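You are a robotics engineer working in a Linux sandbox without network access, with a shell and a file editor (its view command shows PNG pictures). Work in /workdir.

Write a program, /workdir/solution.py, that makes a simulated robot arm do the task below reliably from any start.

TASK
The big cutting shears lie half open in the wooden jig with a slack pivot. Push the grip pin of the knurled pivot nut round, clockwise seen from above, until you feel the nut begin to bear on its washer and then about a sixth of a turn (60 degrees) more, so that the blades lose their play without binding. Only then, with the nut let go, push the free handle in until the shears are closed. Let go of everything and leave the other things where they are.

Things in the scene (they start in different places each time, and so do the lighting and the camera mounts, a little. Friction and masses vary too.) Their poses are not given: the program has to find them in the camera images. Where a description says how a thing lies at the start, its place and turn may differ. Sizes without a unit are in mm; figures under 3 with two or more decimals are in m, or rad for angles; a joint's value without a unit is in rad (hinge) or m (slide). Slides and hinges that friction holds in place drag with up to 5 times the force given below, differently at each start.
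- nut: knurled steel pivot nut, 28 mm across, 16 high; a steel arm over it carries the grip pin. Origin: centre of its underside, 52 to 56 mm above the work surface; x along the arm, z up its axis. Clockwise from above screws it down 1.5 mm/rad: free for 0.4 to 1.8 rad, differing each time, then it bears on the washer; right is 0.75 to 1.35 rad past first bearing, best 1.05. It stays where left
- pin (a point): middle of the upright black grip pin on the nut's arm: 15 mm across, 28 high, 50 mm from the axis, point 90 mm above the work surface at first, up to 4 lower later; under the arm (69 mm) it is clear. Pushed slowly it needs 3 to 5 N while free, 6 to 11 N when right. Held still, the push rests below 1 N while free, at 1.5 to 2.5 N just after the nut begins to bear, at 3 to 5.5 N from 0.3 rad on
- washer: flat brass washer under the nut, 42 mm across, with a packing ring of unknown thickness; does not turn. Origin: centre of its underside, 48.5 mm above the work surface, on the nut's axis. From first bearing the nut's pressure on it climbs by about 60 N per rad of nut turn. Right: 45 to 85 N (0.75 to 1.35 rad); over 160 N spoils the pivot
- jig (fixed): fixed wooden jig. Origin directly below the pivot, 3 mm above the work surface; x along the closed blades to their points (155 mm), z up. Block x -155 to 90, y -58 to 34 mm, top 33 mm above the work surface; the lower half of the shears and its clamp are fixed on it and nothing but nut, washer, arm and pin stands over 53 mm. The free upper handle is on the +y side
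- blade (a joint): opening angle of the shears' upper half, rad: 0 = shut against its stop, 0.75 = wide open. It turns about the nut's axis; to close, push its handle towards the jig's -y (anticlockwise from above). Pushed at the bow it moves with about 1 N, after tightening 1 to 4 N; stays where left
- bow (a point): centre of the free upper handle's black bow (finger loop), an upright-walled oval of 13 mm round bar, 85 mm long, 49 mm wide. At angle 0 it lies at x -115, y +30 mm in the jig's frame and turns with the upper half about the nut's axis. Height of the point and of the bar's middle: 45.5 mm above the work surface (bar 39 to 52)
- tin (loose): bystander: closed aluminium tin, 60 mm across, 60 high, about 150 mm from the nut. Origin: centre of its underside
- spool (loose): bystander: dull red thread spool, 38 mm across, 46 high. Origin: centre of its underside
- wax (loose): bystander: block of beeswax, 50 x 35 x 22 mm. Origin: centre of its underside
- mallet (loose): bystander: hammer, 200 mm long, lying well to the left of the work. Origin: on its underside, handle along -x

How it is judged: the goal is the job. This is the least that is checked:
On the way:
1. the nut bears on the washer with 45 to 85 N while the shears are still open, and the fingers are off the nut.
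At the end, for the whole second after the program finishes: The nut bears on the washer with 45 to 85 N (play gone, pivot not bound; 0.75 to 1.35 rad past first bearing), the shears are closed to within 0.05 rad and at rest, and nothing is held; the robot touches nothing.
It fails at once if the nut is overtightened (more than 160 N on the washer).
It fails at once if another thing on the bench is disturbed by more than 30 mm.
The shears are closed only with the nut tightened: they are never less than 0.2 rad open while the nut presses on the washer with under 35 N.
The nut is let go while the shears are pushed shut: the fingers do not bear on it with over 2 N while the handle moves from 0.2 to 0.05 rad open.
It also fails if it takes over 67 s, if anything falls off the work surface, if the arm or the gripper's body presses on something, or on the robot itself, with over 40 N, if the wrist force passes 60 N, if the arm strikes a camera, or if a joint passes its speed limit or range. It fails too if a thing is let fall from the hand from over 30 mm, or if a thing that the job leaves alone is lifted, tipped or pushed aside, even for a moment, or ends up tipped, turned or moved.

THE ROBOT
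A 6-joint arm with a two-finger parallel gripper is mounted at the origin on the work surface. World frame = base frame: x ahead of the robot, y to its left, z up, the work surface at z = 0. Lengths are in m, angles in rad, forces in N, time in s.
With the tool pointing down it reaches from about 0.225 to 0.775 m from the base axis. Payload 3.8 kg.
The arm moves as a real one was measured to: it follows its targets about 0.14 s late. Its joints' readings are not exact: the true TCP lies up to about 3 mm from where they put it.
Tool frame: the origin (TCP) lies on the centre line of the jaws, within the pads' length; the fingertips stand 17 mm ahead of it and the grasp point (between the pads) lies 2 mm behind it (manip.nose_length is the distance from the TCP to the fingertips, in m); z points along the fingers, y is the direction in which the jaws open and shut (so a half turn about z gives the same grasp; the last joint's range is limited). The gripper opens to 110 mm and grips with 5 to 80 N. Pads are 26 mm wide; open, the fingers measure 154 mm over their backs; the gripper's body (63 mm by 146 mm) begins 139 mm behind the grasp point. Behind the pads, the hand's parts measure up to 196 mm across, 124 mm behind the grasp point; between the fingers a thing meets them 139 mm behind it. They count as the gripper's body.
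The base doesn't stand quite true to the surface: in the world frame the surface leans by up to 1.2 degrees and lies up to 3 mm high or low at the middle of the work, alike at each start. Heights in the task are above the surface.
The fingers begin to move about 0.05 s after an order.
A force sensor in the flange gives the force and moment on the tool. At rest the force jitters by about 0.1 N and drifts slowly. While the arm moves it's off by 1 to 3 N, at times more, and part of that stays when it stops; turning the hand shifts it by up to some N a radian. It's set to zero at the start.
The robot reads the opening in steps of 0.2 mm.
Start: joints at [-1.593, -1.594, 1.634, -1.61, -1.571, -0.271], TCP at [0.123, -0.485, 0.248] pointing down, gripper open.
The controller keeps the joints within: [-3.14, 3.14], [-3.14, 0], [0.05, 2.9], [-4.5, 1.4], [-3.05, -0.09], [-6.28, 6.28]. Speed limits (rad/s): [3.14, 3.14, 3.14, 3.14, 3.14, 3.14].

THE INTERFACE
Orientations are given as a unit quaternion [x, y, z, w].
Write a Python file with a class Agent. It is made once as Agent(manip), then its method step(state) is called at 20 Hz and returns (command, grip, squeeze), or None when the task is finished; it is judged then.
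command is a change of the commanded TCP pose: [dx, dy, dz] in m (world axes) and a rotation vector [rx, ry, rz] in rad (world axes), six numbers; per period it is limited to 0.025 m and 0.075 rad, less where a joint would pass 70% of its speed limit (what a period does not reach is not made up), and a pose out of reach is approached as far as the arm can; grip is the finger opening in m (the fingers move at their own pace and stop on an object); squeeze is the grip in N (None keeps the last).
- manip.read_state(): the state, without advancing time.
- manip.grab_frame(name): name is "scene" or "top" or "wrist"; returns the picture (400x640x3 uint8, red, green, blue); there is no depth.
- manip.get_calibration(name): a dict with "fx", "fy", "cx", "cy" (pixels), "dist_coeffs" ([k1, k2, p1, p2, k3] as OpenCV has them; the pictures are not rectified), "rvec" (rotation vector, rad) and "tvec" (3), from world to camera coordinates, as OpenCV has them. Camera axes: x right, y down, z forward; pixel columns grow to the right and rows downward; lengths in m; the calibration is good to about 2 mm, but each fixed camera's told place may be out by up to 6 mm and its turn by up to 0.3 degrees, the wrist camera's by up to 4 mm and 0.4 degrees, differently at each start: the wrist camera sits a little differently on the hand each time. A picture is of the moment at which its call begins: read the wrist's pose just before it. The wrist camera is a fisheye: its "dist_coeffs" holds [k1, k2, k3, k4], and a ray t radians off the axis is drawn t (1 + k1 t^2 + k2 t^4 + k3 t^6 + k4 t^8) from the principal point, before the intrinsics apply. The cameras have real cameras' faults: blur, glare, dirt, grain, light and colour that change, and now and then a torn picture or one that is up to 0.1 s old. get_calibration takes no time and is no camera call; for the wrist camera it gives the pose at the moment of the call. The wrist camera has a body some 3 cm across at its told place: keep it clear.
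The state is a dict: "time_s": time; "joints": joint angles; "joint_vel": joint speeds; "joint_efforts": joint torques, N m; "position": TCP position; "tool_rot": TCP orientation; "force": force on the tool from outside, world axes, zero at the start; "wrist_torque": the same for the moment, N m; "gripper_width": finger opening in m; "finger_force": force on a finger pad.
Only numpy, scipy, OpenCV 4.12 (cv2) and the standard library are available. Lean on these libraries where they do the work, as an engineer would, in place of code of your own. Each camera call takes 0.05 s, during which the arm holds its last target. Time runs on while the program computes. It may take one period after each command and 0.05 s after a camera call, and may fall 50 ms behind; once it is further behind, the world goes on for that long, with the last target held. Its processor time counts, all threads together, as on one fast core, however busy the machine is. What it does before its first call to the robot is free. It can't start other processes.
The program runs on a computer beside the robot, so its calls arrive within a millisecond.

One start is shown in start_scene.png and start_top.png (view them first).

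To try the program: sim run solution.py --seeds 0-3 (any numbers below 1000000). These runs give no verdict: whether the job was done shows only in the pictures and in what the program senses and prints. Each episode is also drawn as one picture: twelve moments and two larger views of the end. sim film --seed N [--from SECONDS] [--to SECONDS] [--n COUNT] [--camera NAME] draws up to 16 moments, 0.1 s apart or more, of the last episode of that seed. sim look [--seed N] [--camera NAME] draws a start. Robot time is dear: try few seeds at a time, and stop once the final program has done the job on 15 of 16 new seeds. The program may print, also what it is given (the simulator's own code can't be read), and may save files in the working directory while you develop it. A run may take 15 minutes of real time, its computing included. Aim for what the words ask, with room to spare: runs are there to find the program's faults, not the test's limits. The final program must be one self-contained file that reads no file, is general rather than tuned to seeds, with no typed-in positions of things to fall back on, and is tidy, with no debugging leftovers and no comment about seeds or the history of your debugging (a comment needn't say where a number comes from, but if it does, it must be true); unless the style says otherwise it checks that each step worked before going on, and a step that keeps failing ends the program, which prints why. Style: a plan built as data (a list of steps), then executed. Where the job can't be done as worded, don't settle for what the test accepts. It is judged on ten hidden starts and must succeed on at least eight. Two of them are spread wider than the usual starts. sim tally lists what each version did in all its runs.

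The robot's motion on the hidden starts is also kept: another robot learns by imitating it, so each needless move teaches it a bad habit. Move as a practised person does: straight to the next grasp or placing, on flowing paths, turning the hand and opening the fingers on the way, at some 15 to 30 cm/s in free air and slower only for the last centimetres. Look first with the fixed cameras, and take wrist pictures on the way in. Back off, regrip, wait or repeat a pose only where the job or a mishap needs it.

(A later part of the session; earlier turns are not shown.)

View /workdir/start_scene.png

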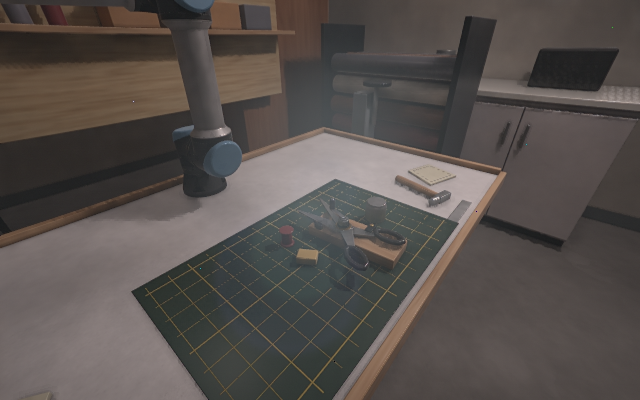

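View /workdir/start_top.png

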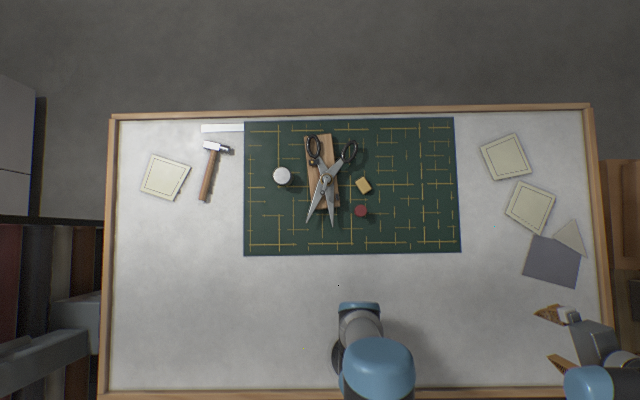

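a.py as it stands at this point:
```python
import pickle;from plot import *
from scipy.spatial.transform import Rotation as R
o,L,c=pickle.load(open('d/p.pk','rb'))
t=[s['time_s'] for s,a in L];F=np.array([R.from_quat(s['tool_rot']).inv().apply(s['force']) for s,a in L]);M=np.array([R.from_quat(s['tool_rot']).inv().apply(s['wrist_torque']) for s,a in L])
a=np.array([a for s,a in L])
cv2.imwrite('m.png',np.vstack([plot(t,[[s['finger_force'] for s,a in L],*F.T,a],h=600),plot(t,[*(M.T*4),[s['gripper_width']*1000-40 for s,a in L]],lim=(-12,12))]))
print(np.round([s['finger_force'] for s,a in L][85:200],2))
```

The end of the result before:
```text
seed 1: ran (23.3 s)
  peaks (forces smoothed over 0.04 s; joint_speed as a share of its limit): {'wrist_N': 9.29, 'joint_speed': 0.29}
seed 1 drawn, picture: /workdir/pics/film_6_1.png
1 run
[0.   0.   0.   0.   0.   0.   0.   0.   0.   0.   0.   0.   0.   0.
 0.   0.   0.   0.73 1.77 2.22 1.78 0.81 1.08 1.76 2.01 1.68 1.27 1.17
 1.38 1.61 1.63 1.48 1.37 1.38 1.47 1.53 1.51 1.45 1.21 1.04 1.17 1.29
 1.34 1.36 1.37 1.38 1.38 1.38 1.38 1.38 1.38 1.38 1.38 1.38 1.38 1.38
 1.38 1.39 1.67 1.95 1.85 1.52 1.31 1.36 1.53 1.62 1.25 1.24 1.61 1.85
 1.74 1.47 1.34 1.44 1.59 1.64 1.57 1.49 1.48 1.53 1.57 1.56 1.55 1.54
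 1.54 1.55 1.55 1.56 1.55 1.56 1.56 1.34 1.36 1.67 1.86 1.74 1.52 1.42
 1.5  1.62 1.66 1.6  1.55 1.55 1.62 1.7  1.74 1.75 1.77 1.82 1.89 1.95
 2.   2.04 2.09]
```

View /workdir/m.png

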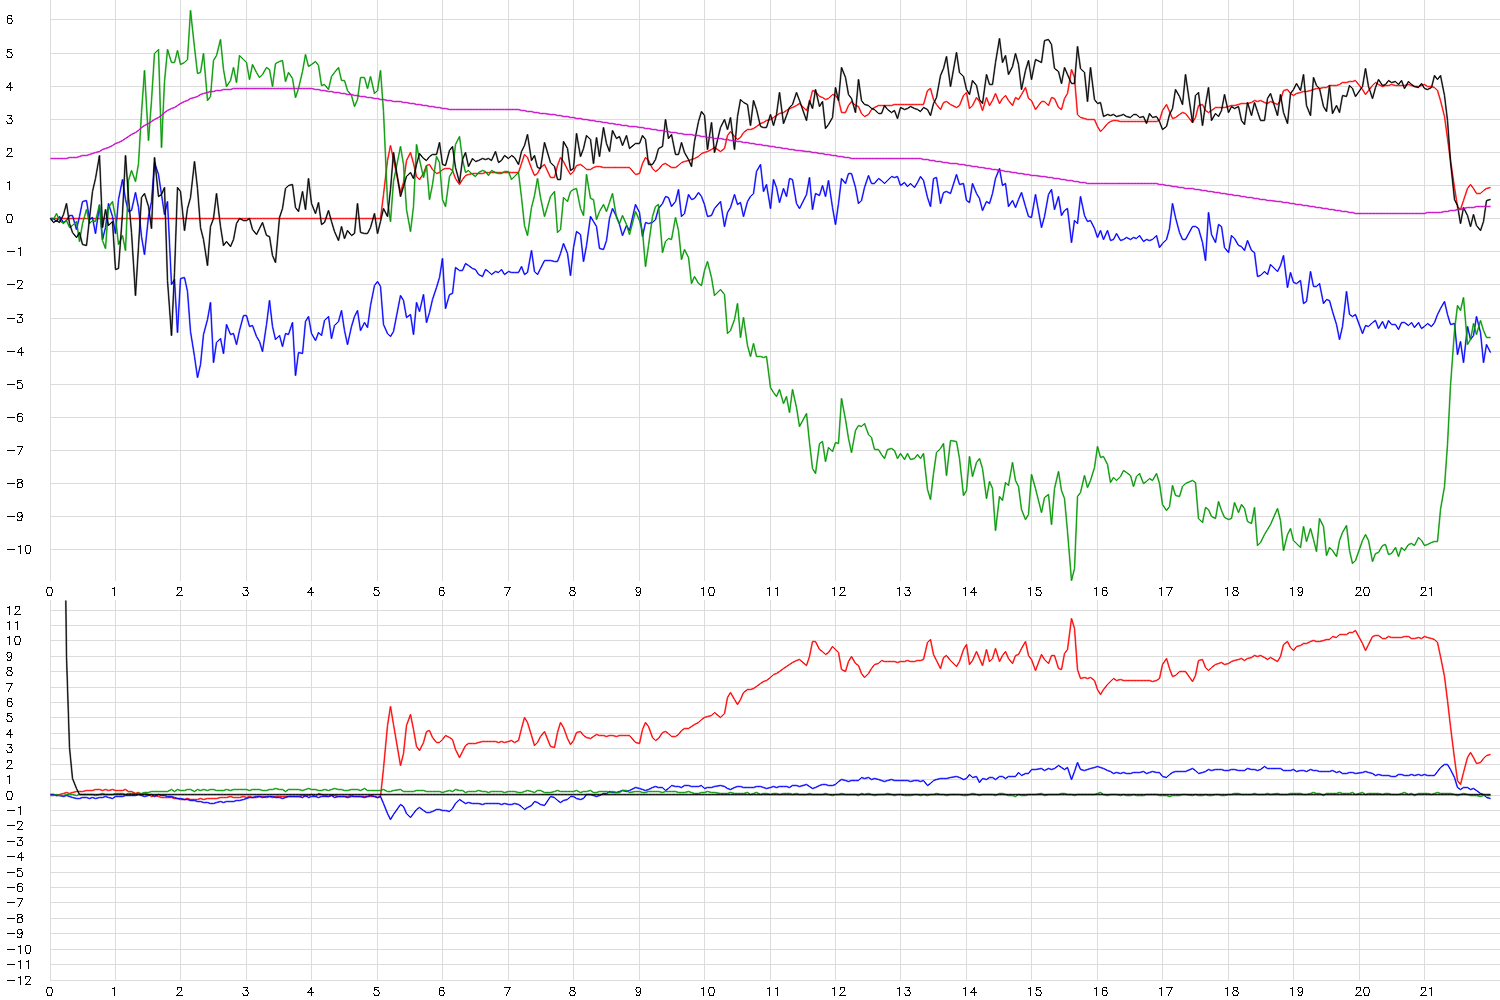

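```bash
cd /workdir; cat > a.py <<'E'
import pickle,cv2,numpy as np
o,L,c=pickle.load(open('d/p.pk','rb'))
ims=[]
for st,c,f in o:
    im=cv2.convertScaleAbs(cv2.resize(f[100:280,220:400,::-1],None,fx=2.1,fy=2.1,interpolation=cv2.INTER_CUBIC),alpha=1.8);cv2.putText(im,'%.1f'%st['time_s'],(5,20),0,.7,(255,255,255));ims.append(im)
cv2.imwrite('m.png',np.vstack([np.hstack(ims[:5]),np.hstack(ims[5:])]))
E
python3 a.py
```

View /workdir/m.png

View /workdir/pics/film_6_1.png

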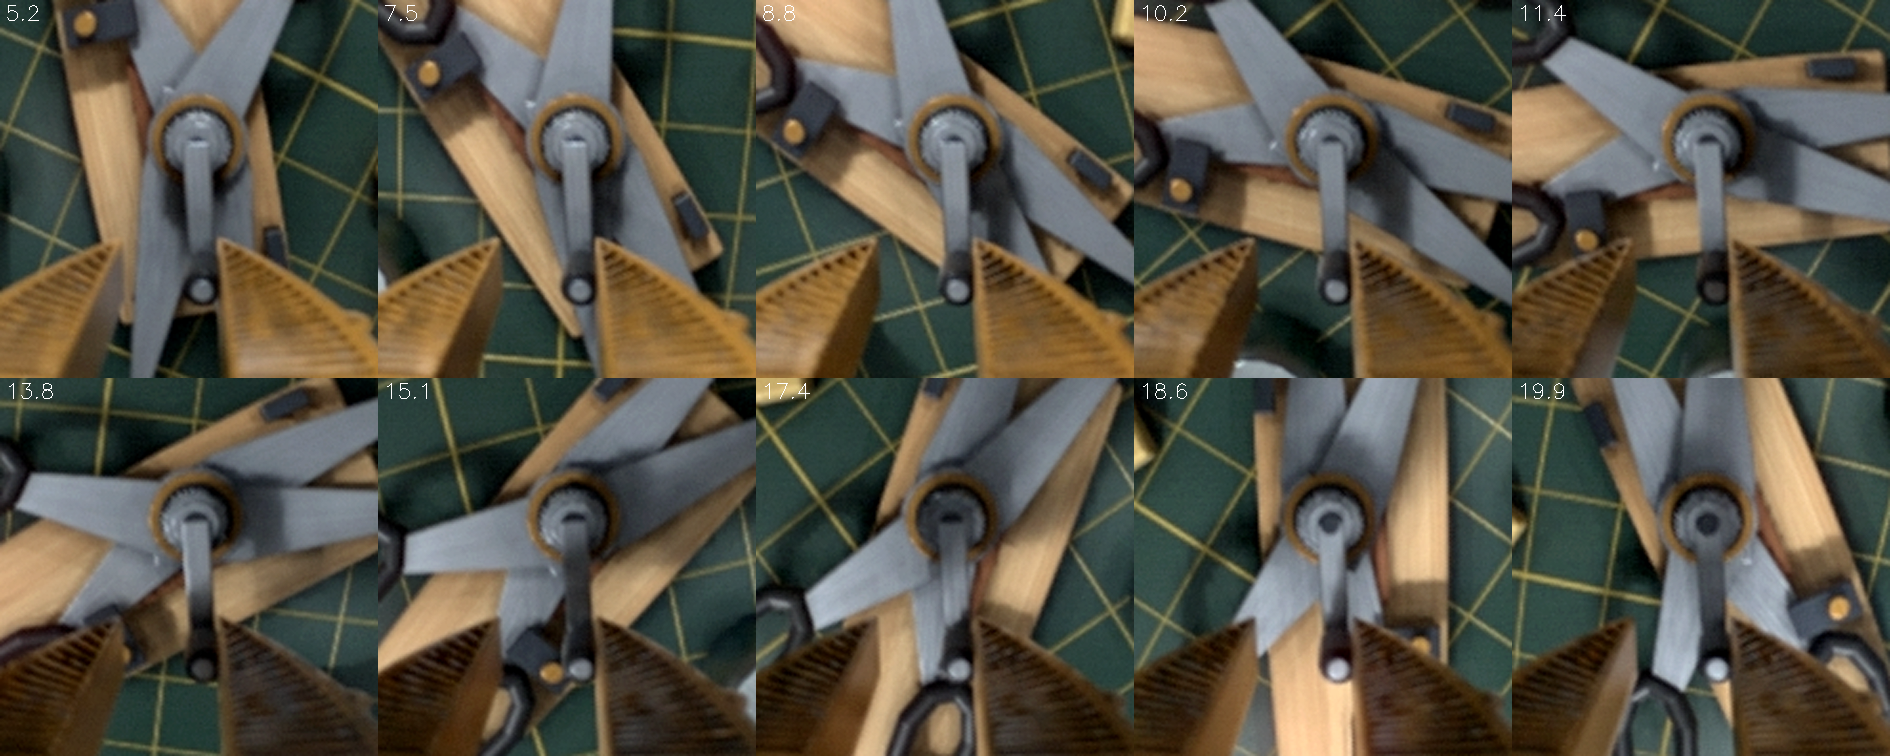

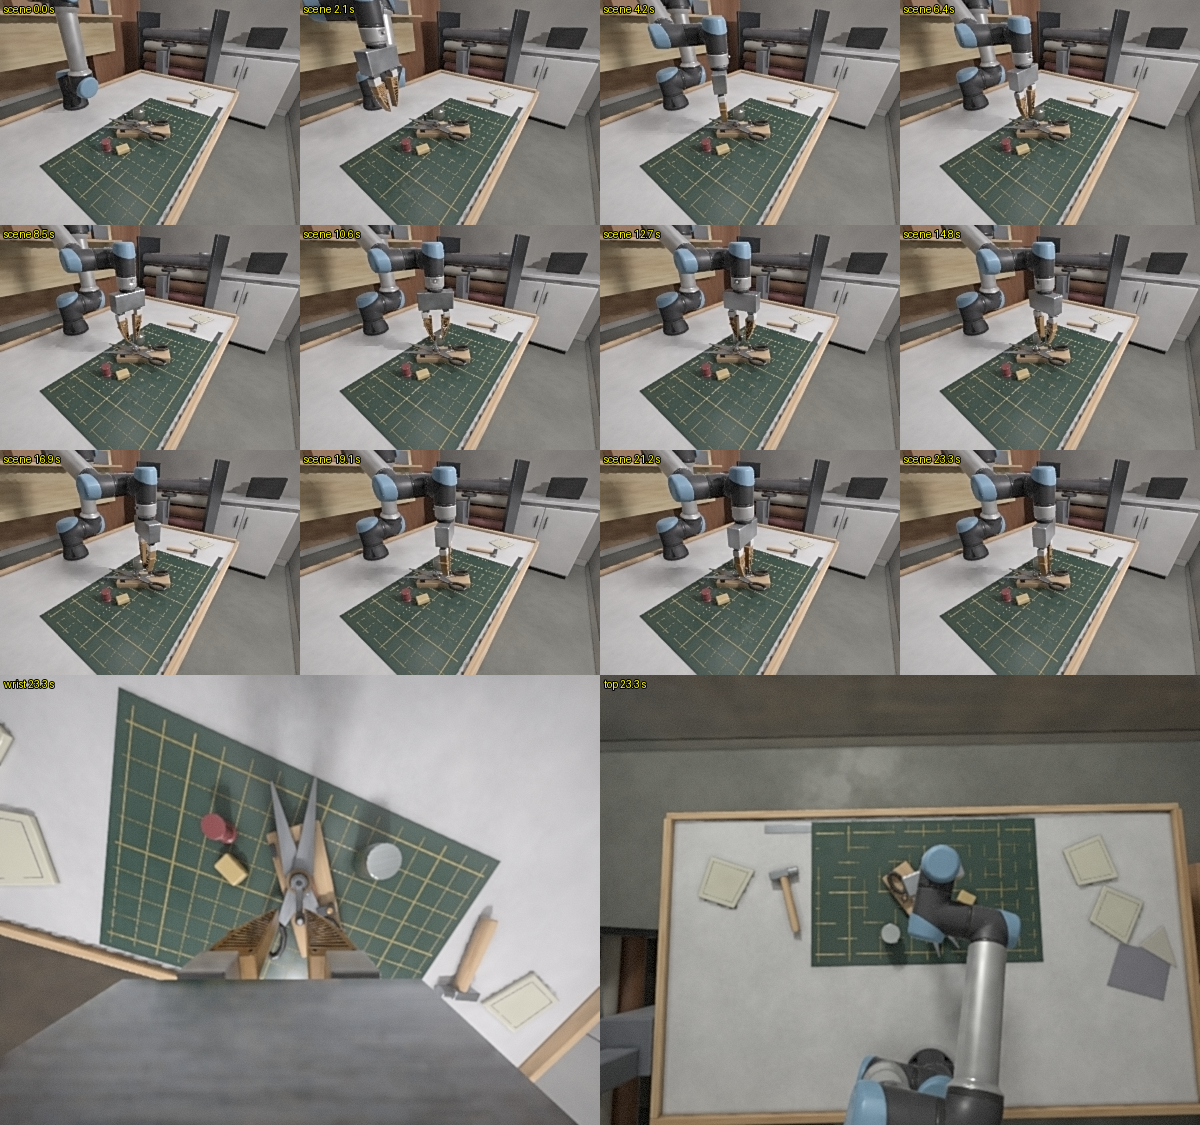

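```bash
cd /workdir; cat > vis.py <<'E'
"""Tighten the pivot nut of the shears by feel, then push the shears shut."""
from dataclasses import dataclass, replace

import cv2
import numpy as np
from scipy.interpolate import BSpline
from scipy.optimize import least_squares
from scipy.spatial.transform import Rotation

cv2.setNumThreads(1)

# The shears and their jig, in the jig's frame (m, rad).
PIN_ORBIT = 0.050
PIN_RADIUS = 0.0075
PIN_TOP = 0.104
THREAD_LEAD = 0.0015
BOW_CENTRE = np.array([-0.115, 0.030])
BOW_HALF = np.array([0.0425, 0.0245])
BOW_BAR = 0.013
WIDE_OPEN = 0.75

COLOURS = {"mat": (40, 62, 55), "wood": (165, 130, 95), "steel": (115, 120, 130),
           "black": (35, 32, 35), "brass": (130, 100, 55)}


def turn(points, angle):
    """Plane vectors turned anticlockwise by an angle (or by one angle each)."""
    points = np.asarray(points, float)
    c, s = np.cos(angle), np.sin(angle)
    x, y = points[..., 0], points[..., 1]
    return np.stack([c * x - s * y, s * x + c * y], -1)


def wrap(angle, about=0.0):
    return (angle - about + np.pi) % (2 * np.pi) - np.pi + about


def oval(centre, half, count=32):
    angles = np.linspace(0, 2 * np.pi, count, endpoint=False)
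    return np.asarray(centre) + np.asarray(half) * turn([1, 0], angles)


def features(rgb):
    """Brightness, warmth and greenness on a log scale: their steps hardly depend on the light."""
    mix = np.float32([[0.2, 0.2, 0.2], [1, 0, -1], [-0.9, 1.8, -0.9]])
    return np.log(np.asarray(rgb, np.float32) + 12) @ mix.T


@dataclass
class Shears:
    """Where the shears are: pivot and jig heading in the world, opening, pin bearing in the world."""
    pivot: np.ndarray
    heading: float
    opening: float
    pin: float = 0.0
    height: float = 0.0     # apparent height error; takes up the picture's scale
    quality: float = 0.0    # share of the visible outline that was found in the picture


class Outline:
    """The edges of jig and shears seen from above, each with the colour step expected across it."""

    CELL = 0.001
    SPAN = 0.19

    def __init__(self):
        mm = 0.001
        block = np.array([(-155, -58), (90, -58), (90, 34), (-155, 34)]) * mm
        clamp = np.array([(-72, -50), (-54, -50), (-54, -17), (-72, -17)]) * mm
        upper = np.array([(155, 1), (69, 6.6), (20, 10), (-16, 17), (-75, 28), (-82, 13),
                          (-17, -17), (0, -20), (20, -19), (155, -1)]) * mm
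        bow = [oval(BOW_CENTRE, BOW_HALF), oval(BOW_CENTRE, BOW_HALF - BOW_BAR)[::-1]]

        def mirrored(ring):
            return (ring * [1, -1])[::-1]

        # From the bottom up: material, height, turns with the upper half, rings (holes run clockwise).
        self.parts = [("wood", 0.033, False, [block]),
                      ("steel", 0.043, False, [mirrored(upper)]),
                      ("black", 0.045, False, [mirrored(ring) for ring in bow]),
                      ("black", 0.050, False, [clamp]),
                      ("steel", 0.048, True, [upper]),
                      ("black", 0.046, True, bow),
                      ("brass", 0.051, False, [oval((0, 0), 0.021)])]
        self.colour = features([COLOURS["mat"]] + [COLOURS[part[0]] for part in self.parts])
        rows = []
        for index, (material, height, moves, rings) in enumerate(self.parts, 1):
            spacing = 0.002 if material == "brass" else 0.005
            for ring in rings:
                for a, b in zip(ring, np.roll(ring, -1, 0)):
                    length = np.linalg.norm(b - a)
                    count = max(1, round(length / spacing))
                    normal = turn((b - a) / length, -np.pi / 2)
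                    for u in (np.arange(count) + 0.5) / count:
                        rows.append([*(a + u * (b - a)), *normal, height, moves, index])
        rows = np.array(rows)
        self.point, self.normal, self.z = rows[:, :2], rows[:, 2:4], rows[:, 4]
        self.moves, self.part = rows[:, 5] > 0, rows[:, 6].astype(int)

    def paint(self, opening):
        """Map of the part that is on top, in the jig's frame; 0 is the mat."""
        size = round(2 * self.SPAN / self.CELL)
        labels = np.zeros((size, size), np.uint8)
        for index, (_, _, moves, rings) in enumerate(self.parts, 1):
            cv2.fillPoly(labels, [self.cell(turn(ring, -opening * moves)) for ring in rings], index)
        return labels

    def cell(self, points):
        return np.round((points + self.SPAN) / self.CELL).astype(np.int32)

    def steps(self, opening):
        """Unit colour step from outside to inside of each edge, and whether the edge shows."""
        labels = self.paint(opening)
        point = turn(self.point, -opening * self.moves)
        normal = turn(self.normal, -opening * self.moves)
        inner, outer = (labels[tuple(self.cell(point + side * 0.0025 * normal).T[::-1])] for side in (-1, 1))
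        step = self.colour[self.part] - self.colour[outer]
        size = np.linalg.norm(step, axis=1)
        return step / (size[:, None] + 1e-6), (inner == self.part) & (outer < self.part) & (size > 0.1)

    def place(self, shears):
        """World points and normals of the edges."""
        angle = shears.heading - shears.opening * self.moves
        return (np.column_stack([shears.pivot + turn(self.point, angle), self.z + shears.height]),
                np.column_stack([turn(self.normal, angle), np.zeros(len(angle))]))


class Picture:
    """A camera frame that can be sampled at world points."""

    def __init__(self, frame, calibration, fisheye):
        c = calibration
        self.lens = (np.asarray(c["rvec"], float), np.asarray(c["tvec"], float),
                     np.array([[c["fx"], 0, c["cx"]], [0, c["fy"], c["cy"]], [0, 0, 1]]),
                     np.asarray(c["dist_coeffs"], float))
        self.project = cv2.fisheye.projectPoints if fisheye else cv2.projectPoints
        self.image = features(cv2.GaussianBlur(frame.astype(np.float32), (0, 0), 0.9 if fisheye else 0.6))
        self.clear = np.ones(frame.shape[:2], np.uint8)

    def pixels(self, points):
        flat = np.ascontiguousarray(points, float).reshape(-1, 1, 3)
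        return self.project(flat, *self.lens)[0].reshape(*points.shape[:-1], 2).astype(np.float32)

    def read(self, pixels):
        return cv2.remap(self.image, pixels, None, cv2.INTER_LINEAR, borderMode=cv2.BORDER_REPLICATE)

    def shows(self, pixels):
        return cv2.remap(self.clear, pixels, None, cv2.INTER_NEAREST) > 0

    def hide_hand(self, state):
        """Mark the part of a wrist picture that the fingers and the gripper's body cover."""
        tool = Rotation.from_quat(state["tool_rot"])
        half = state["gripper_width"] / 2
        finger = [(x, half + y, z) for x in (-0.016, 0.016)
                  for y, z in ((-0.003, 0.021), (0.005, 0.021), (0.03, -0.05), (0.05, -0.105), (-0.003, -0.13))]
        for side in (-1, 1):
            corners = self.pixels(state["position"] + tool.apply(np.array(finger) * [1, side, 1]))
            cv2.fillConvexPoly(self.clear, cv2.convexHull(corners).astype(np.int32), 0)
        self.clear[int(0.77 * len(self.clear)):] = 0


class Eyes:
    """Finds the shears in pictures."""

    GRID = 0.006

    def __init__(self):
        self.outline = Outline()
        scale = self.outline.CELL / self.GRID
        drawing = self.outline.colour[self.outline.paint(0.55)]
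        drawing = cv2.resize(drawing, None, fx=scale, fy=scale, interpolation=cv2.INTER_AREA)
        self.middle = (len(drawing) - 1) / 2
        self.templates = []
        for heading in np.arange(0, 2 * np.pi, 0.1):
            spin = cv2.getRotationMatrix2D((self.middle, self.middle), -np.degrees(heading), 1)
            turned = cv2.warpAffine(drawing, spin, drawing.shape[:2], borderMode=cv2.BORDER_REPLICATE)
            near = cv2.dilate(np.uint8(np.abs(turned - drawing[0, 0]).sum(2) > 0.1), np.ones((7, 7))) > 0
            self.templates.append((heading, (turned - turned[near].mean(0)) * near[..., None]))

    def search(self, picture):
        """Find the shears anywhere within the arm's reach in an overhead picture."""
        xs, ys = np.arange(0.08, 0.95, self.GRID), np.arange(-0.65, 0.65, self.GRID)
        x, y = np.meshgrid(xs, ys)
        bench = picture.read(picture.pixels(np.dstack([x, y, np.full_like(x, 0.04)])))
        matches = []
        for heading, template in self.templates:
            _, score, _, (i, j) = cv2.minMaxLoc(cv2.matchTemplate(bench, template, cv2.TM_CCORR))
            matches.append((score, Shears(np.array([xs[i], ys[j]]) + self.middle * self.GRID, heading, 0.55)))
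        matches.sort(key=lambda match: -match[0])
        fits = [self.fit(picture, self.find_opening(picture, guess), (0.012, 0.008, 0.006), 0.003)
                for _, guess in matches[:3]]
        return self.find_pin(picture, max(fits, key=lambda fit: fit.quality))

    def profiles(self, picture, shears, offsets, gap):
        """Strength of each edge if it lay so far along its normal, and whether it is in view."""
        point, normal = self.outline.place(shears)
        step, shown = self.outline.steps(shears.opening)
        at = picture.pixels(point)[:, None]
        along = (picture.pixels(point + 0.001 * normal)[:, None] - at) / 0.001
        inner, outer = (at + along * np.float32(offsets + side * gap)[None, :, None] for side in (-1, 1))
        strength = np.einsum("ijk,ik->ij", picture.read(inner) - picture.read(outer), step)
        return strength, shown & picture.shows(inner).all(1) & picture.shows(outer).all(1)

    def find_opening(self, picture, shears):
        def score(opening):
            strength, shown = self.profiles(picture, replace(shears, opening=opening), np.zeros(1), 0.004)
            return np.clip(strength[shown & self.outline.moves], -0.3, 0.3).sum()
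        return replace(shears, opening=max(np.arange(0, WIDE_OPEN + 0.05, 0.03), key=score))

    def find_shift(self, picture, shears):
        """Slide the whole outline to where it suits the picture best."""
        point, normal = self.outline.place(shears)
        step, shown = self.outline.steps(shears.opening)
        point, normal, step = point[shown], normal[shown], step[shown]
        shifts = np.mgrid[-8:9, -8:9].reshape(2, -1).T * 0.003
        at = picture.pixels(point)
        slope = np.stack([picture.pixels(point + 0.001 * axis) - at for axis in np.eye(3)[:2]], 1) / 0.001
        moved = at[:, None] + shifts @ slope
        inner, outer = (np.float32(moved + side * 0.003 * normal[:, None, :2] @ slope) for side in (-1, 1))
        strength = np.einsum("ijk,ik->ij", picture.read(inner) - picture.read(outer), step)
        score = (np.clip(strength, -0.3, 0.3) * picture.shows(np.float32(moved))).sum(0)
        return replace(shears, pivot=shears.pivot + shifts[score.argmax()])

    def fit(self, picture, shears, reaches, gap):
        """Pull the outline onto the nearest matching edges, within each of the reaches in turn."""
        def varied(v):
            return replace(shears, pivot=v[:2], heading=v[2], opening=v[3], height=v[4])

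        for reach in reaches:
            offsets = np.linspace(-reach, reach, 25)
            strength, shown = self.profiles(picture, shears, offsets, gap)
            best = strength.argmax(1)
            found = shown & (strength.max(1) > 0.08) & (best > 0) & (best < len(offsets) - 1)
            if found.sum() < 40:
                return replace(shears, quality=0.0)
            point, normal = self.outline.place(shears)
            edge = (point + offsets[best, None] * normal)[found]
            ray = edge - picture.centre
            ray /= ray[:, 2:]

            def misses(v):
                gaps = self.outline.place(varied(v))[0][found] - edge
                across = ((gaps - gaps[:, 2:] * ray) * normal[found]).sum(1)
                return np.append(across, 0.1 * v[4]) / (0.6 * gap)

            start = [*shears.pivot, shears.heading, shears.opening, shears.height]
            result = least_squares(misses, start, loss="cauchy", x_scale=[1, 1, 10, 10, 5], max_nfev=8)
            shears = replace(varied(result.x), quality=(np.abs(result.fun[:-1]) < 1.3).sum() / shown.sum())
        return shears

    def find_pin(self, picture, shears):
        """The bearing on the pin's orbit that has a dark ring, lighter all round."""
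        bearings = np.arange(0, 2 * np.pi, 0.025)
        centres = shears.pivot + turn([PIN_ORBIT, 0], bearings)
        top = np.full((len(bearings), 16, 1), PIN_TOP - 0.002 + shears.height)
        ring, around = (picture.pixels(np.dstack([centres[:, None] + oval((0, 0), radius, 16), top]))
                        for radius in (0.8 * PIN_RADIUS, 1.5 * PIN_RADIUS))
        contrast = np.clip(picture.read(around)[..., 0] - picture.read(ring)[..., 0], -0.3, 0.25)
        score = (contrast * picture.shows(ring)).mean(1)
        self.dbg=(score.max(), score[np.abs(wrap(bearings-bearings[score.argmax()]))>.25].max())
        return replace(shears, pin=bearings[score.argmax()])
E
sed -i 's|        self.project = cv2.fisheye|        self.centre = -Rotation.from_rotvec(self.lens[0]).inv().apply(self.lens[1])\n&|' vis.py
cat > tv.py <<'E'
from vis import *
import pickle,time
E=Eyes()
def draw(f,p,s,k=3,r=65):
    P,_=E.outline.place(s);_,sh=E.outline.steps(s.opening)
    c=p.pixels(np.array([[*s.pivot,.05]]))[0].astype(int)
    f=f.copy();f[p.clear==0]//=2
    im=cv2.warpAffine(f[...,::-1].copy(),np.float32([[k,0,(r-c[0])*k],[0,k,(r-c[1])*k]]),(int(2*r*k),)*2,flags=cv2.INTER_CUBIC)
    im=cv2.convertScaleAbs(im,alpha=1.4)
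    pin=np.c_[s.pivot+turn([.05,0],s.pin)+oval((0,0),.0075,12),np.full(12,.103+s.height)]
    for Q,col in((P[sh],(0,0,255)),(pin,(0,255,255))):
        for u in p.pixels(Q): cv2.circle(im,tuple(np.round((u-c+r)*k).astype(int).tolist()),1,col,-1)
    return im
def grid(o,n):
    while len(o)%n:o.append(o[0]*0)
    return np.vstack([np.hstack(o[i:i+n]) for i in range(0,len(o),n)])
if __name__=='__main__':
    T=[pickle.load(open(f'd/top{i}.pk','rb'))['top'] for i in range(3)]
    o=[]
    for c,f in [(c,f[0]) for c,f in T]+[(T[1][0],cv2.imread(f'pics/look_{i}.png')[...,::-1].copy()) for i in range(4,9)]+[(T[1][0],cv2.imread('start_top.png')[...,::-1].copy())]:
        t=time.time();p=Picture(f,c,False);s=E.search(p);print(round(time.time()-t,3),s,E.dbg);o.append(draw(f,p,s))
        if len(o)==2:s1=s
    for st,c,f in pickle.load(open('d/w.pk','rb'))+pickle.load(open('d/p.pk','rb'))[0][::2]+pickle.load(open('d/p.pk','rb'))[0][-3::2]:
        t=time.time();p=Picture(f,c,True);p.hide_hand(st);s=E.find_shift(p,s1);t1=time.time();s=E.fit(p,s,(.008,.004),.002);s=E.find_pin(p,s);print(round(t1-t,3),round(time.time()-t,3),s,E.dbg);o.append(draw(f,p,s,1,195))
    cv2.imwrite('m.png',grid(o,5))
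E
OMP_NUM_THREADS=1 python3 tv.py | sed 's/np.float64//g;s/np.float32//g' | sed -E 's/([0-9]\.[0-9]{4})[0-9]+/\1/g'
```

View /workdir/m.png

```text
0.675 Shears(pivot=array([ 0.6013, -0.0673]), heading=(3.0712), opening=(0.4574), pin=(5.2250), height=(0.0738), quality=(0.5819)) ((0.1229), (0.0863))
0.654 Shears(pivot=array([0.4938, 0.0087 ]), heading=(3.7602), opening=(0.3990), pin=(3.475), height=(0.0165), quality=(0.7261)) ((0.0742), (0.0734))
0.597 Shears(pivot=array([ 0.5927, -0.0594]), heading=(3.0787), opening=(0.4199), pin=(5.2250), height=(0.0252), quality=(0.6501)) ((0.1087), (0.1033))
0.594 Shears(pivot=array([0.4974, 0.0332]), heading=(3.4214), opening=(0.5231), pin=(3.25), height=(0.0299), quality=(0.6543)) ((0.1093), (0.0882))
0.588 Shears(pivot=array([ 0.5642, -0.0027]), heading=(2.7434), opening=(0.3862), pin=(4.8500), height=(0.0201), quality=(0.6465)) ((0.1193), (0.1021))
0.57 Shears(pivot=array([0.5546, 0.0029]), heading=(2.6920), opening=(0.5150), pin=(4.65), height=(0.0316), quality=(0.6399)) ((0.1046), (0.0933))
0.585 Shears(pivot=array([ 0.5548, -0.0494]), heading=(2.8688), opening=(0.5733), pin=(4.825), height=(0.0572), quality=(0.6290)) ((0.1308), (0.1244))
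0.59 Shears(pivot=array([0.5536, 0.1604]), heading=(3.1380), opening=(0.4943), pin=(5.0500), height=(0.0307), quality=(0.6278)) ((0.1216), (0.1032))
0.56 Shears(pivot=array([0.5656 , 0.0747]), heading=(3.2373), opening=(0.5364), pin=(0.8), height=(0.0336), quality=(0.7125)) ((0.1550), (0.1121))
0.022 0.05 Shears(pivot=array([ 4.9598e-01, -4.2449e-04]), heading=(3.7667), opening=(0.3892), pin=(3.625), height=(0.0045), quality=(0.6273)) ((0.1846), (0.1448))
0.019 0.047 Shears(pivot=array([ 4.9586e-01, -3.0629e-04]), heading=(3.7663), opening=(0.3916), pin=(3.6500), height=(0.0029), quality=(0.7177)) ((0.2192), (0.1314))
0.019 0.046 Shears(pivot=array([0.5016, 0.0019]), heading=(3.7664), opening=(0.3970), pin=(3.6500), height=(0.0027), quality=(0.6265)) ((0.2397), (0.1435))
0.018 0.049 Shears(pivot=array([ 0.5045, -0.0038]), heading=(3.7716), opening=(0.3942), pin=(3.6500), height=(0.0058), quality=(0.6183)) ((0.25), (0.1367))
0.024 0.055 Shears(pivot=array([4.9651e-01, 1.9559e-04]), heading=(3.7687), opening=(0.3954), pin=(2.5), height=(0.0021), quality=(0.7363)) ((0.1473), (0.1464))
0.024 0.059 Shears(pivot=array([0.4993, 0.0016]), heading=(3.7684), opening=(0.3949), pin=(1.0), height=(0.0024), quality=(0.6722)) ((0.1428), (0.1328))
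0.02 0.05 Shears(pivot=array([0.5025, 0.0012]), heading=(3.7667), opening=(0.3948), pin=(2.125), height=(0.0031), quality=(0.6148)) ((0.1965), (0.1188))
0.022 0.055 Shears(pivot=array([ 0.5047, -0.0014]), heading=(3.7662), opening=(0.3941), pin=(4.55), height=(0.0042), quality=(0.5806)) ((0.1422), (0.0739))
0.019 0.051 Shears(pivot=array([ 0.5040, -0.0044]), heading=(3.7714), opening=(0.4082), pin=(2.075), height=(0.0065), quality=(0.5597)) ((0.1142), (0.1069))
0.019 0.048 Shears(pivot=array([ 0.5046, -0.0030]), heading=(3.7733), opening=(0.3940), pin=(1.85), height=(0.0045), quality=(0.5994)) ((0.1431), (0.1325))
0.02 0.053 Shears(pivot=array([ 0.5026, -0.0054  ]), heading=(3.7648), opening=(0.4020), pin=(4.1000), height=(0.0054), quality=(0.5853)) ((0.1318), (0.1217))
```

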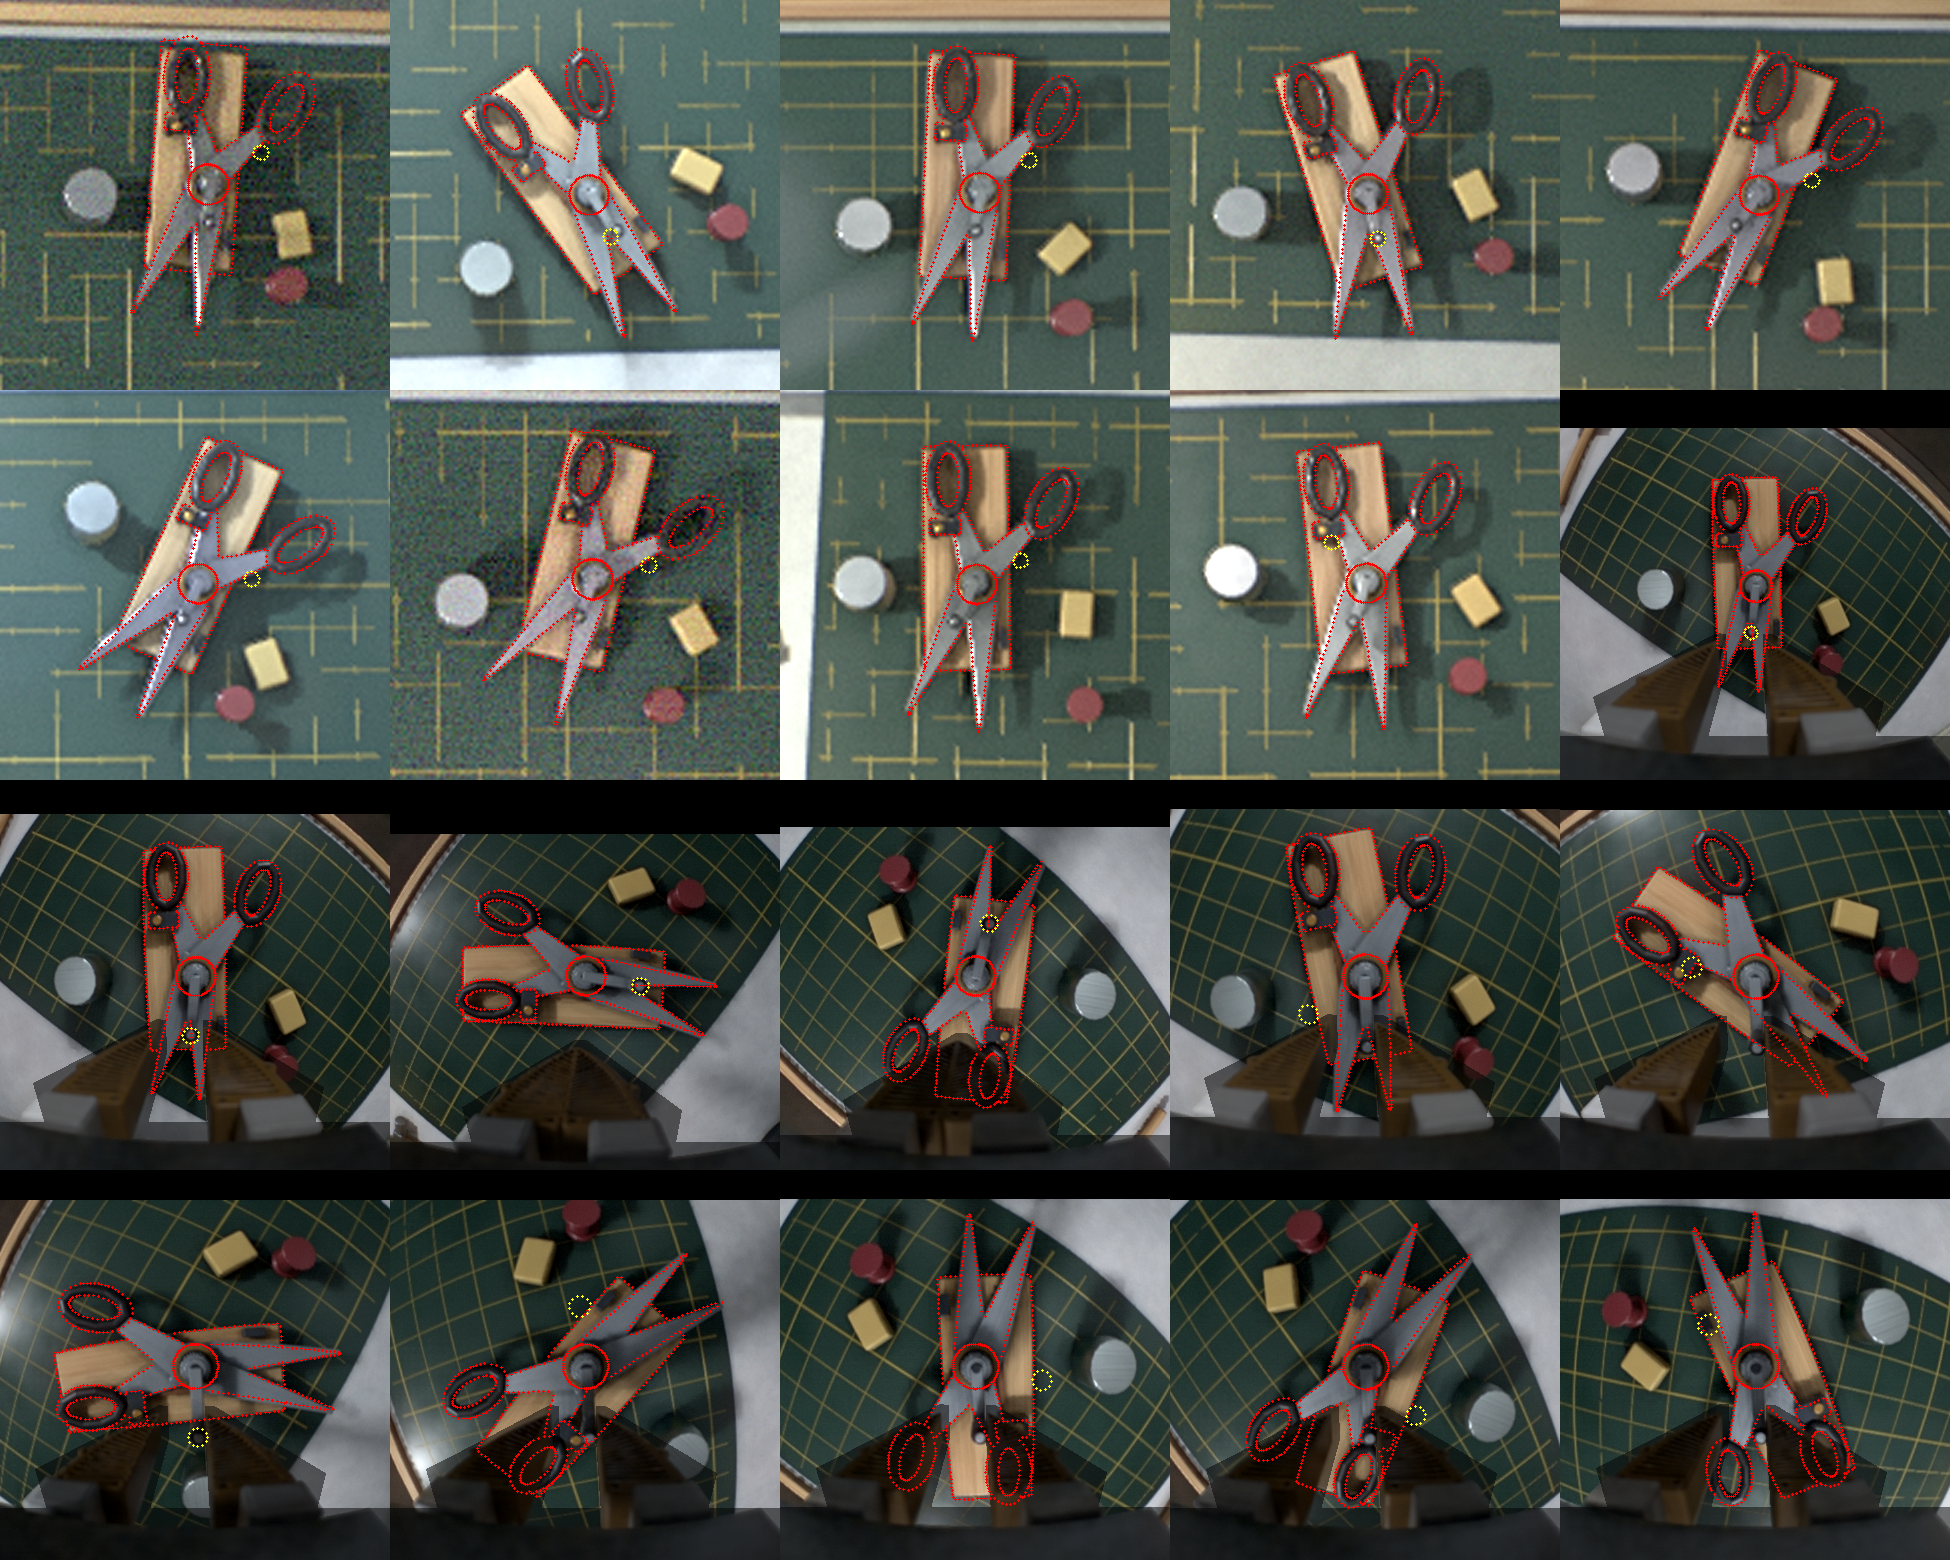

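```bash
cd /workdir; python3 - <<'E'
s=open('vis.py').read()
i=s.index('    def find_pin')
s=s[:i]+'''    def find_pin(self, picture, shears):
        """The bearing at which a steel arm leads from the nut to a dark ring with a lighter cap."""
        bearings = np.arange(0, 2 * np.pi, 0.025)

        def sample(points, z):
            flat = shears.pivot + turn(points, bearings[:, None])
            return picture.read(picture.pixels(np.dstack([flat, np.full(flat.shape[:2], z + shears.height)])))

        cap, ring, around = (sample(oval((PIN_ORBIT, 0), share * PIN_RADIUS, 12), PIN_TOP - 0.001)
                             for share in (0.3, 0.8, 1.5))
        arm = sample([(x, y) for x in np.linspace(0.012, 0.036, 7) for y in (-0.002, 0.002)], ARM_TOP)
        steel = np.median(sample([(0.003, 0), (0.007, 0)], ARM_TOP), axis=(0, 1))
        tint = np.linalg.norm(np.hstack([arm, ring])[..., 1:] - steel[1:], axis=2)
        score = (np.clip(around[..., 0] - ring[..., 0], -0.3, 0.25).mean(1)
                 + 0.5 * np.clip(cap[..., 0] - ring[..., 0], -0.2, 0.2).mean(1)
                 - np.clip(tint, 0, 0.4).mean(1))
        rival = score[np.abs(wrap(bearings - bearings[score.argmax()])) > 0.3].max()
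        return replace(shears, pin=wrap(bearings[score.argmax()], shears.heading), pin_lead=score.max() - rival)
'''
s=s.replace("PIN_TOP = 0.104\n","PIN_TOP = 0.104\nARM_TOP = 0.076\n")
s=s.replace("found in the picture\n","found in the picture\n    pin_lead: float = 0.0   # how far the pin's score is ahead of the next best bearing\n")
s=s.replace("np.append(across, 0.1 * v[4]) / (0.6 * gap)","across / (0.6 * gap)").replace("result.fun[:-1]","result.fun")
s=s.replace('''            result = least_squares(misses, start, loss="cauchy", x_scale=[1, 1, 10, 10, 5], max_nfev=8)''','''            limit = np.array([np.inf] * 4 + [0.015])
            result = least_squares(misses, start, bounds=(-limit, limit), loss="cauchy",
                                   x_scale=[1, 1, 10, 10, 5], max_nfev=8)''')
s=s.replace("GRID = 0.006","GRID = 0.008").replace("2 * np.pi, 0.1)","2 * np.pi, 0.12)").replace("np.ones((7, 7))","np.ones((5, 5))").replace("matches[:3]","matches[:2]")
s=s.replace('''        scale = self.outline.CELL / self.GRID''','''        scale = self.outline.CELL / self.GRID''').replace("SPAN = 0.19","SPAN = 0.184")
open('vis.py','w').write(s)
E
sed -i 's/,E.dbg//g' tv.py
OMP_NUM_THREADS=1 python3 tv.py | sed 's/np.float64//g;s/np.float32//g' | sed -E 's/([0-9]\.[0-9]{4})[0-9]+/\1/g'
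```

View /workdir/m.png

```text
0.381 Shears(pivot=array([ 0.6108, -0.0772]), heading=(3.0695), opening=(0.4458), pin=(2.975), height=(0.0149), quality=(0.5082), pin_lead=(0.0913))
0.377 Shears(pivot=array([0.4939, 0.0086]), heading=(3.7603), opening=(0.3989), pin=(3.6500), height=(0.0149), quality=(0.7145), pin_lead=(0.0394))
0.382 Shears(pivot=array([ 0.5946, -0.0606]), heading=(3.0752), opening=(0.4185), pin=(2.9000), height=(0.0149), quality=(0.6149), pin_lead=(0.1530))
0.41 Shears(pivot=array([0.4986, 0.0323]), heading=(3.4203), opening=(0.5214), pin=(3.25), height=(0.0149), quality=(0.6419), pin_lead=(0.1834))
0.351 Shears(pivot=array([ 0.5650, -0.0030]), heading=(2.7430), opening=(0.3863), pin=(2.475), height=(0.0149), quality=(0.6395), pin_lead=(0.1629))
0.372 Shears(pivot=array([0.5570, 0.0010]), heading=(2.6926), opening=(0.5161), pin=(2.6500), height=(0.0149), quality=(0.6131), pin_lead=(0.0964))
0.328 Shears(pivot=array([ 0.5614 , -0.0551]), heading=(2.8724), opening=(0.5621), pin=(2.6750), height=(0.0149), quality=(0.5245), pin_lead=(0.1545))
0.338 Shears(pivot=array([0.5560, 0.1611 ]), heading=(3.1381), opening=(0.4958), pin=(2.7), height=(0.0149), quality=(0.5605), pin_lead=(0.1610))
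0.36 Shears(pivot=array([0.5689 , 0.0742]), heading=(3.2389), opening=(0.5407), pin=(2.825), height=(0.0149), quality=(0.6858), pin_lead=(0.1307))
0.028 0.062 Shears(pivot=array([ 4.9593e-01, -4.0569e-04]), heading=(3.7661), opening=(0.3899), pin=(3.625), height=(0.0046), quality=(0.6415), pin_lead=(0.2536))
0.023 0.059 Shears(pivot=array([ 4.9587e-01, -3.1135e-04]), heading=(3.7667), opening=(0.3918), pin=(3.625), height=(0.0029), quality=(0.7177), pin_lead=(0.2774))
0.021 0.058 Shears(pivot=array([0.5017, 0.0018]), heading=(3.7671), opening=(0.3970), pin=(3.6500), height=(0.0034), quality=(0.6320), pin_lead=(0.2402))
0.021 0.056 Shears(pivot=array([ 0.5044, -0.0038]), heading=(3.7711), opening=(0.3945), pin=(3.625), height=(0.0055), quality=(0.6301), pin_lead=(0.2603))
0.023 0.049 Shears(pivot=array([4.9650e-01, 2.1106e-04]), heading=(3.7685), opening=(0.3953), pin=(3.625), height=(0.0021), quality=(0.7412), pin_lead=(0.2135))
0.025 0.064 Shears(pivot=array([0.4995, 0.0015]), heading=(3.7712), opening=(0.3964), pin=(2.85), height=(0.0027), quality=(0.6555), pin_lead=(0.1314))
0.028 0.07 Shears(pivot=array([0.5024 , 0.0012]), heading=(3.7668), opening=(0.3956), pin=(2.125), height=(0.0027), quality=(0.6486), pin_lead=(0.1936))
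0.027 0.068 Shears(pivot=array([ 0.5047, -0.0014]), heading=(3.7661), opening=(0.3946), pin=(1.4), height=(0.0040), quality=(0.6005), pin_lead=(0.0113))
0.022 0.059 Shears(pivot=array([ 0.5041, -0.0043]), heading=(3.7709), opening=(0.4325), pin=(3.6750), height=(0.0061), quality=(0.5730), pin_lead=(0.0357))
0.029 0.075 Shears(pivot=array([ 0.5045, -0.0031]), heading=(3.7716), opening=(0.3925), pin=(1.0250), height=(0.0040), quality=(0.5833), pin_lead=(0.0814))
0.025 0.062 Shears(pivot=array([ 0.5026, -0.0054]), heading=(3.7658), opening=(0.4029), pin=(6.5581), height=(0.0052), quality=(0.5927), pin_lead=(0.0674))
```

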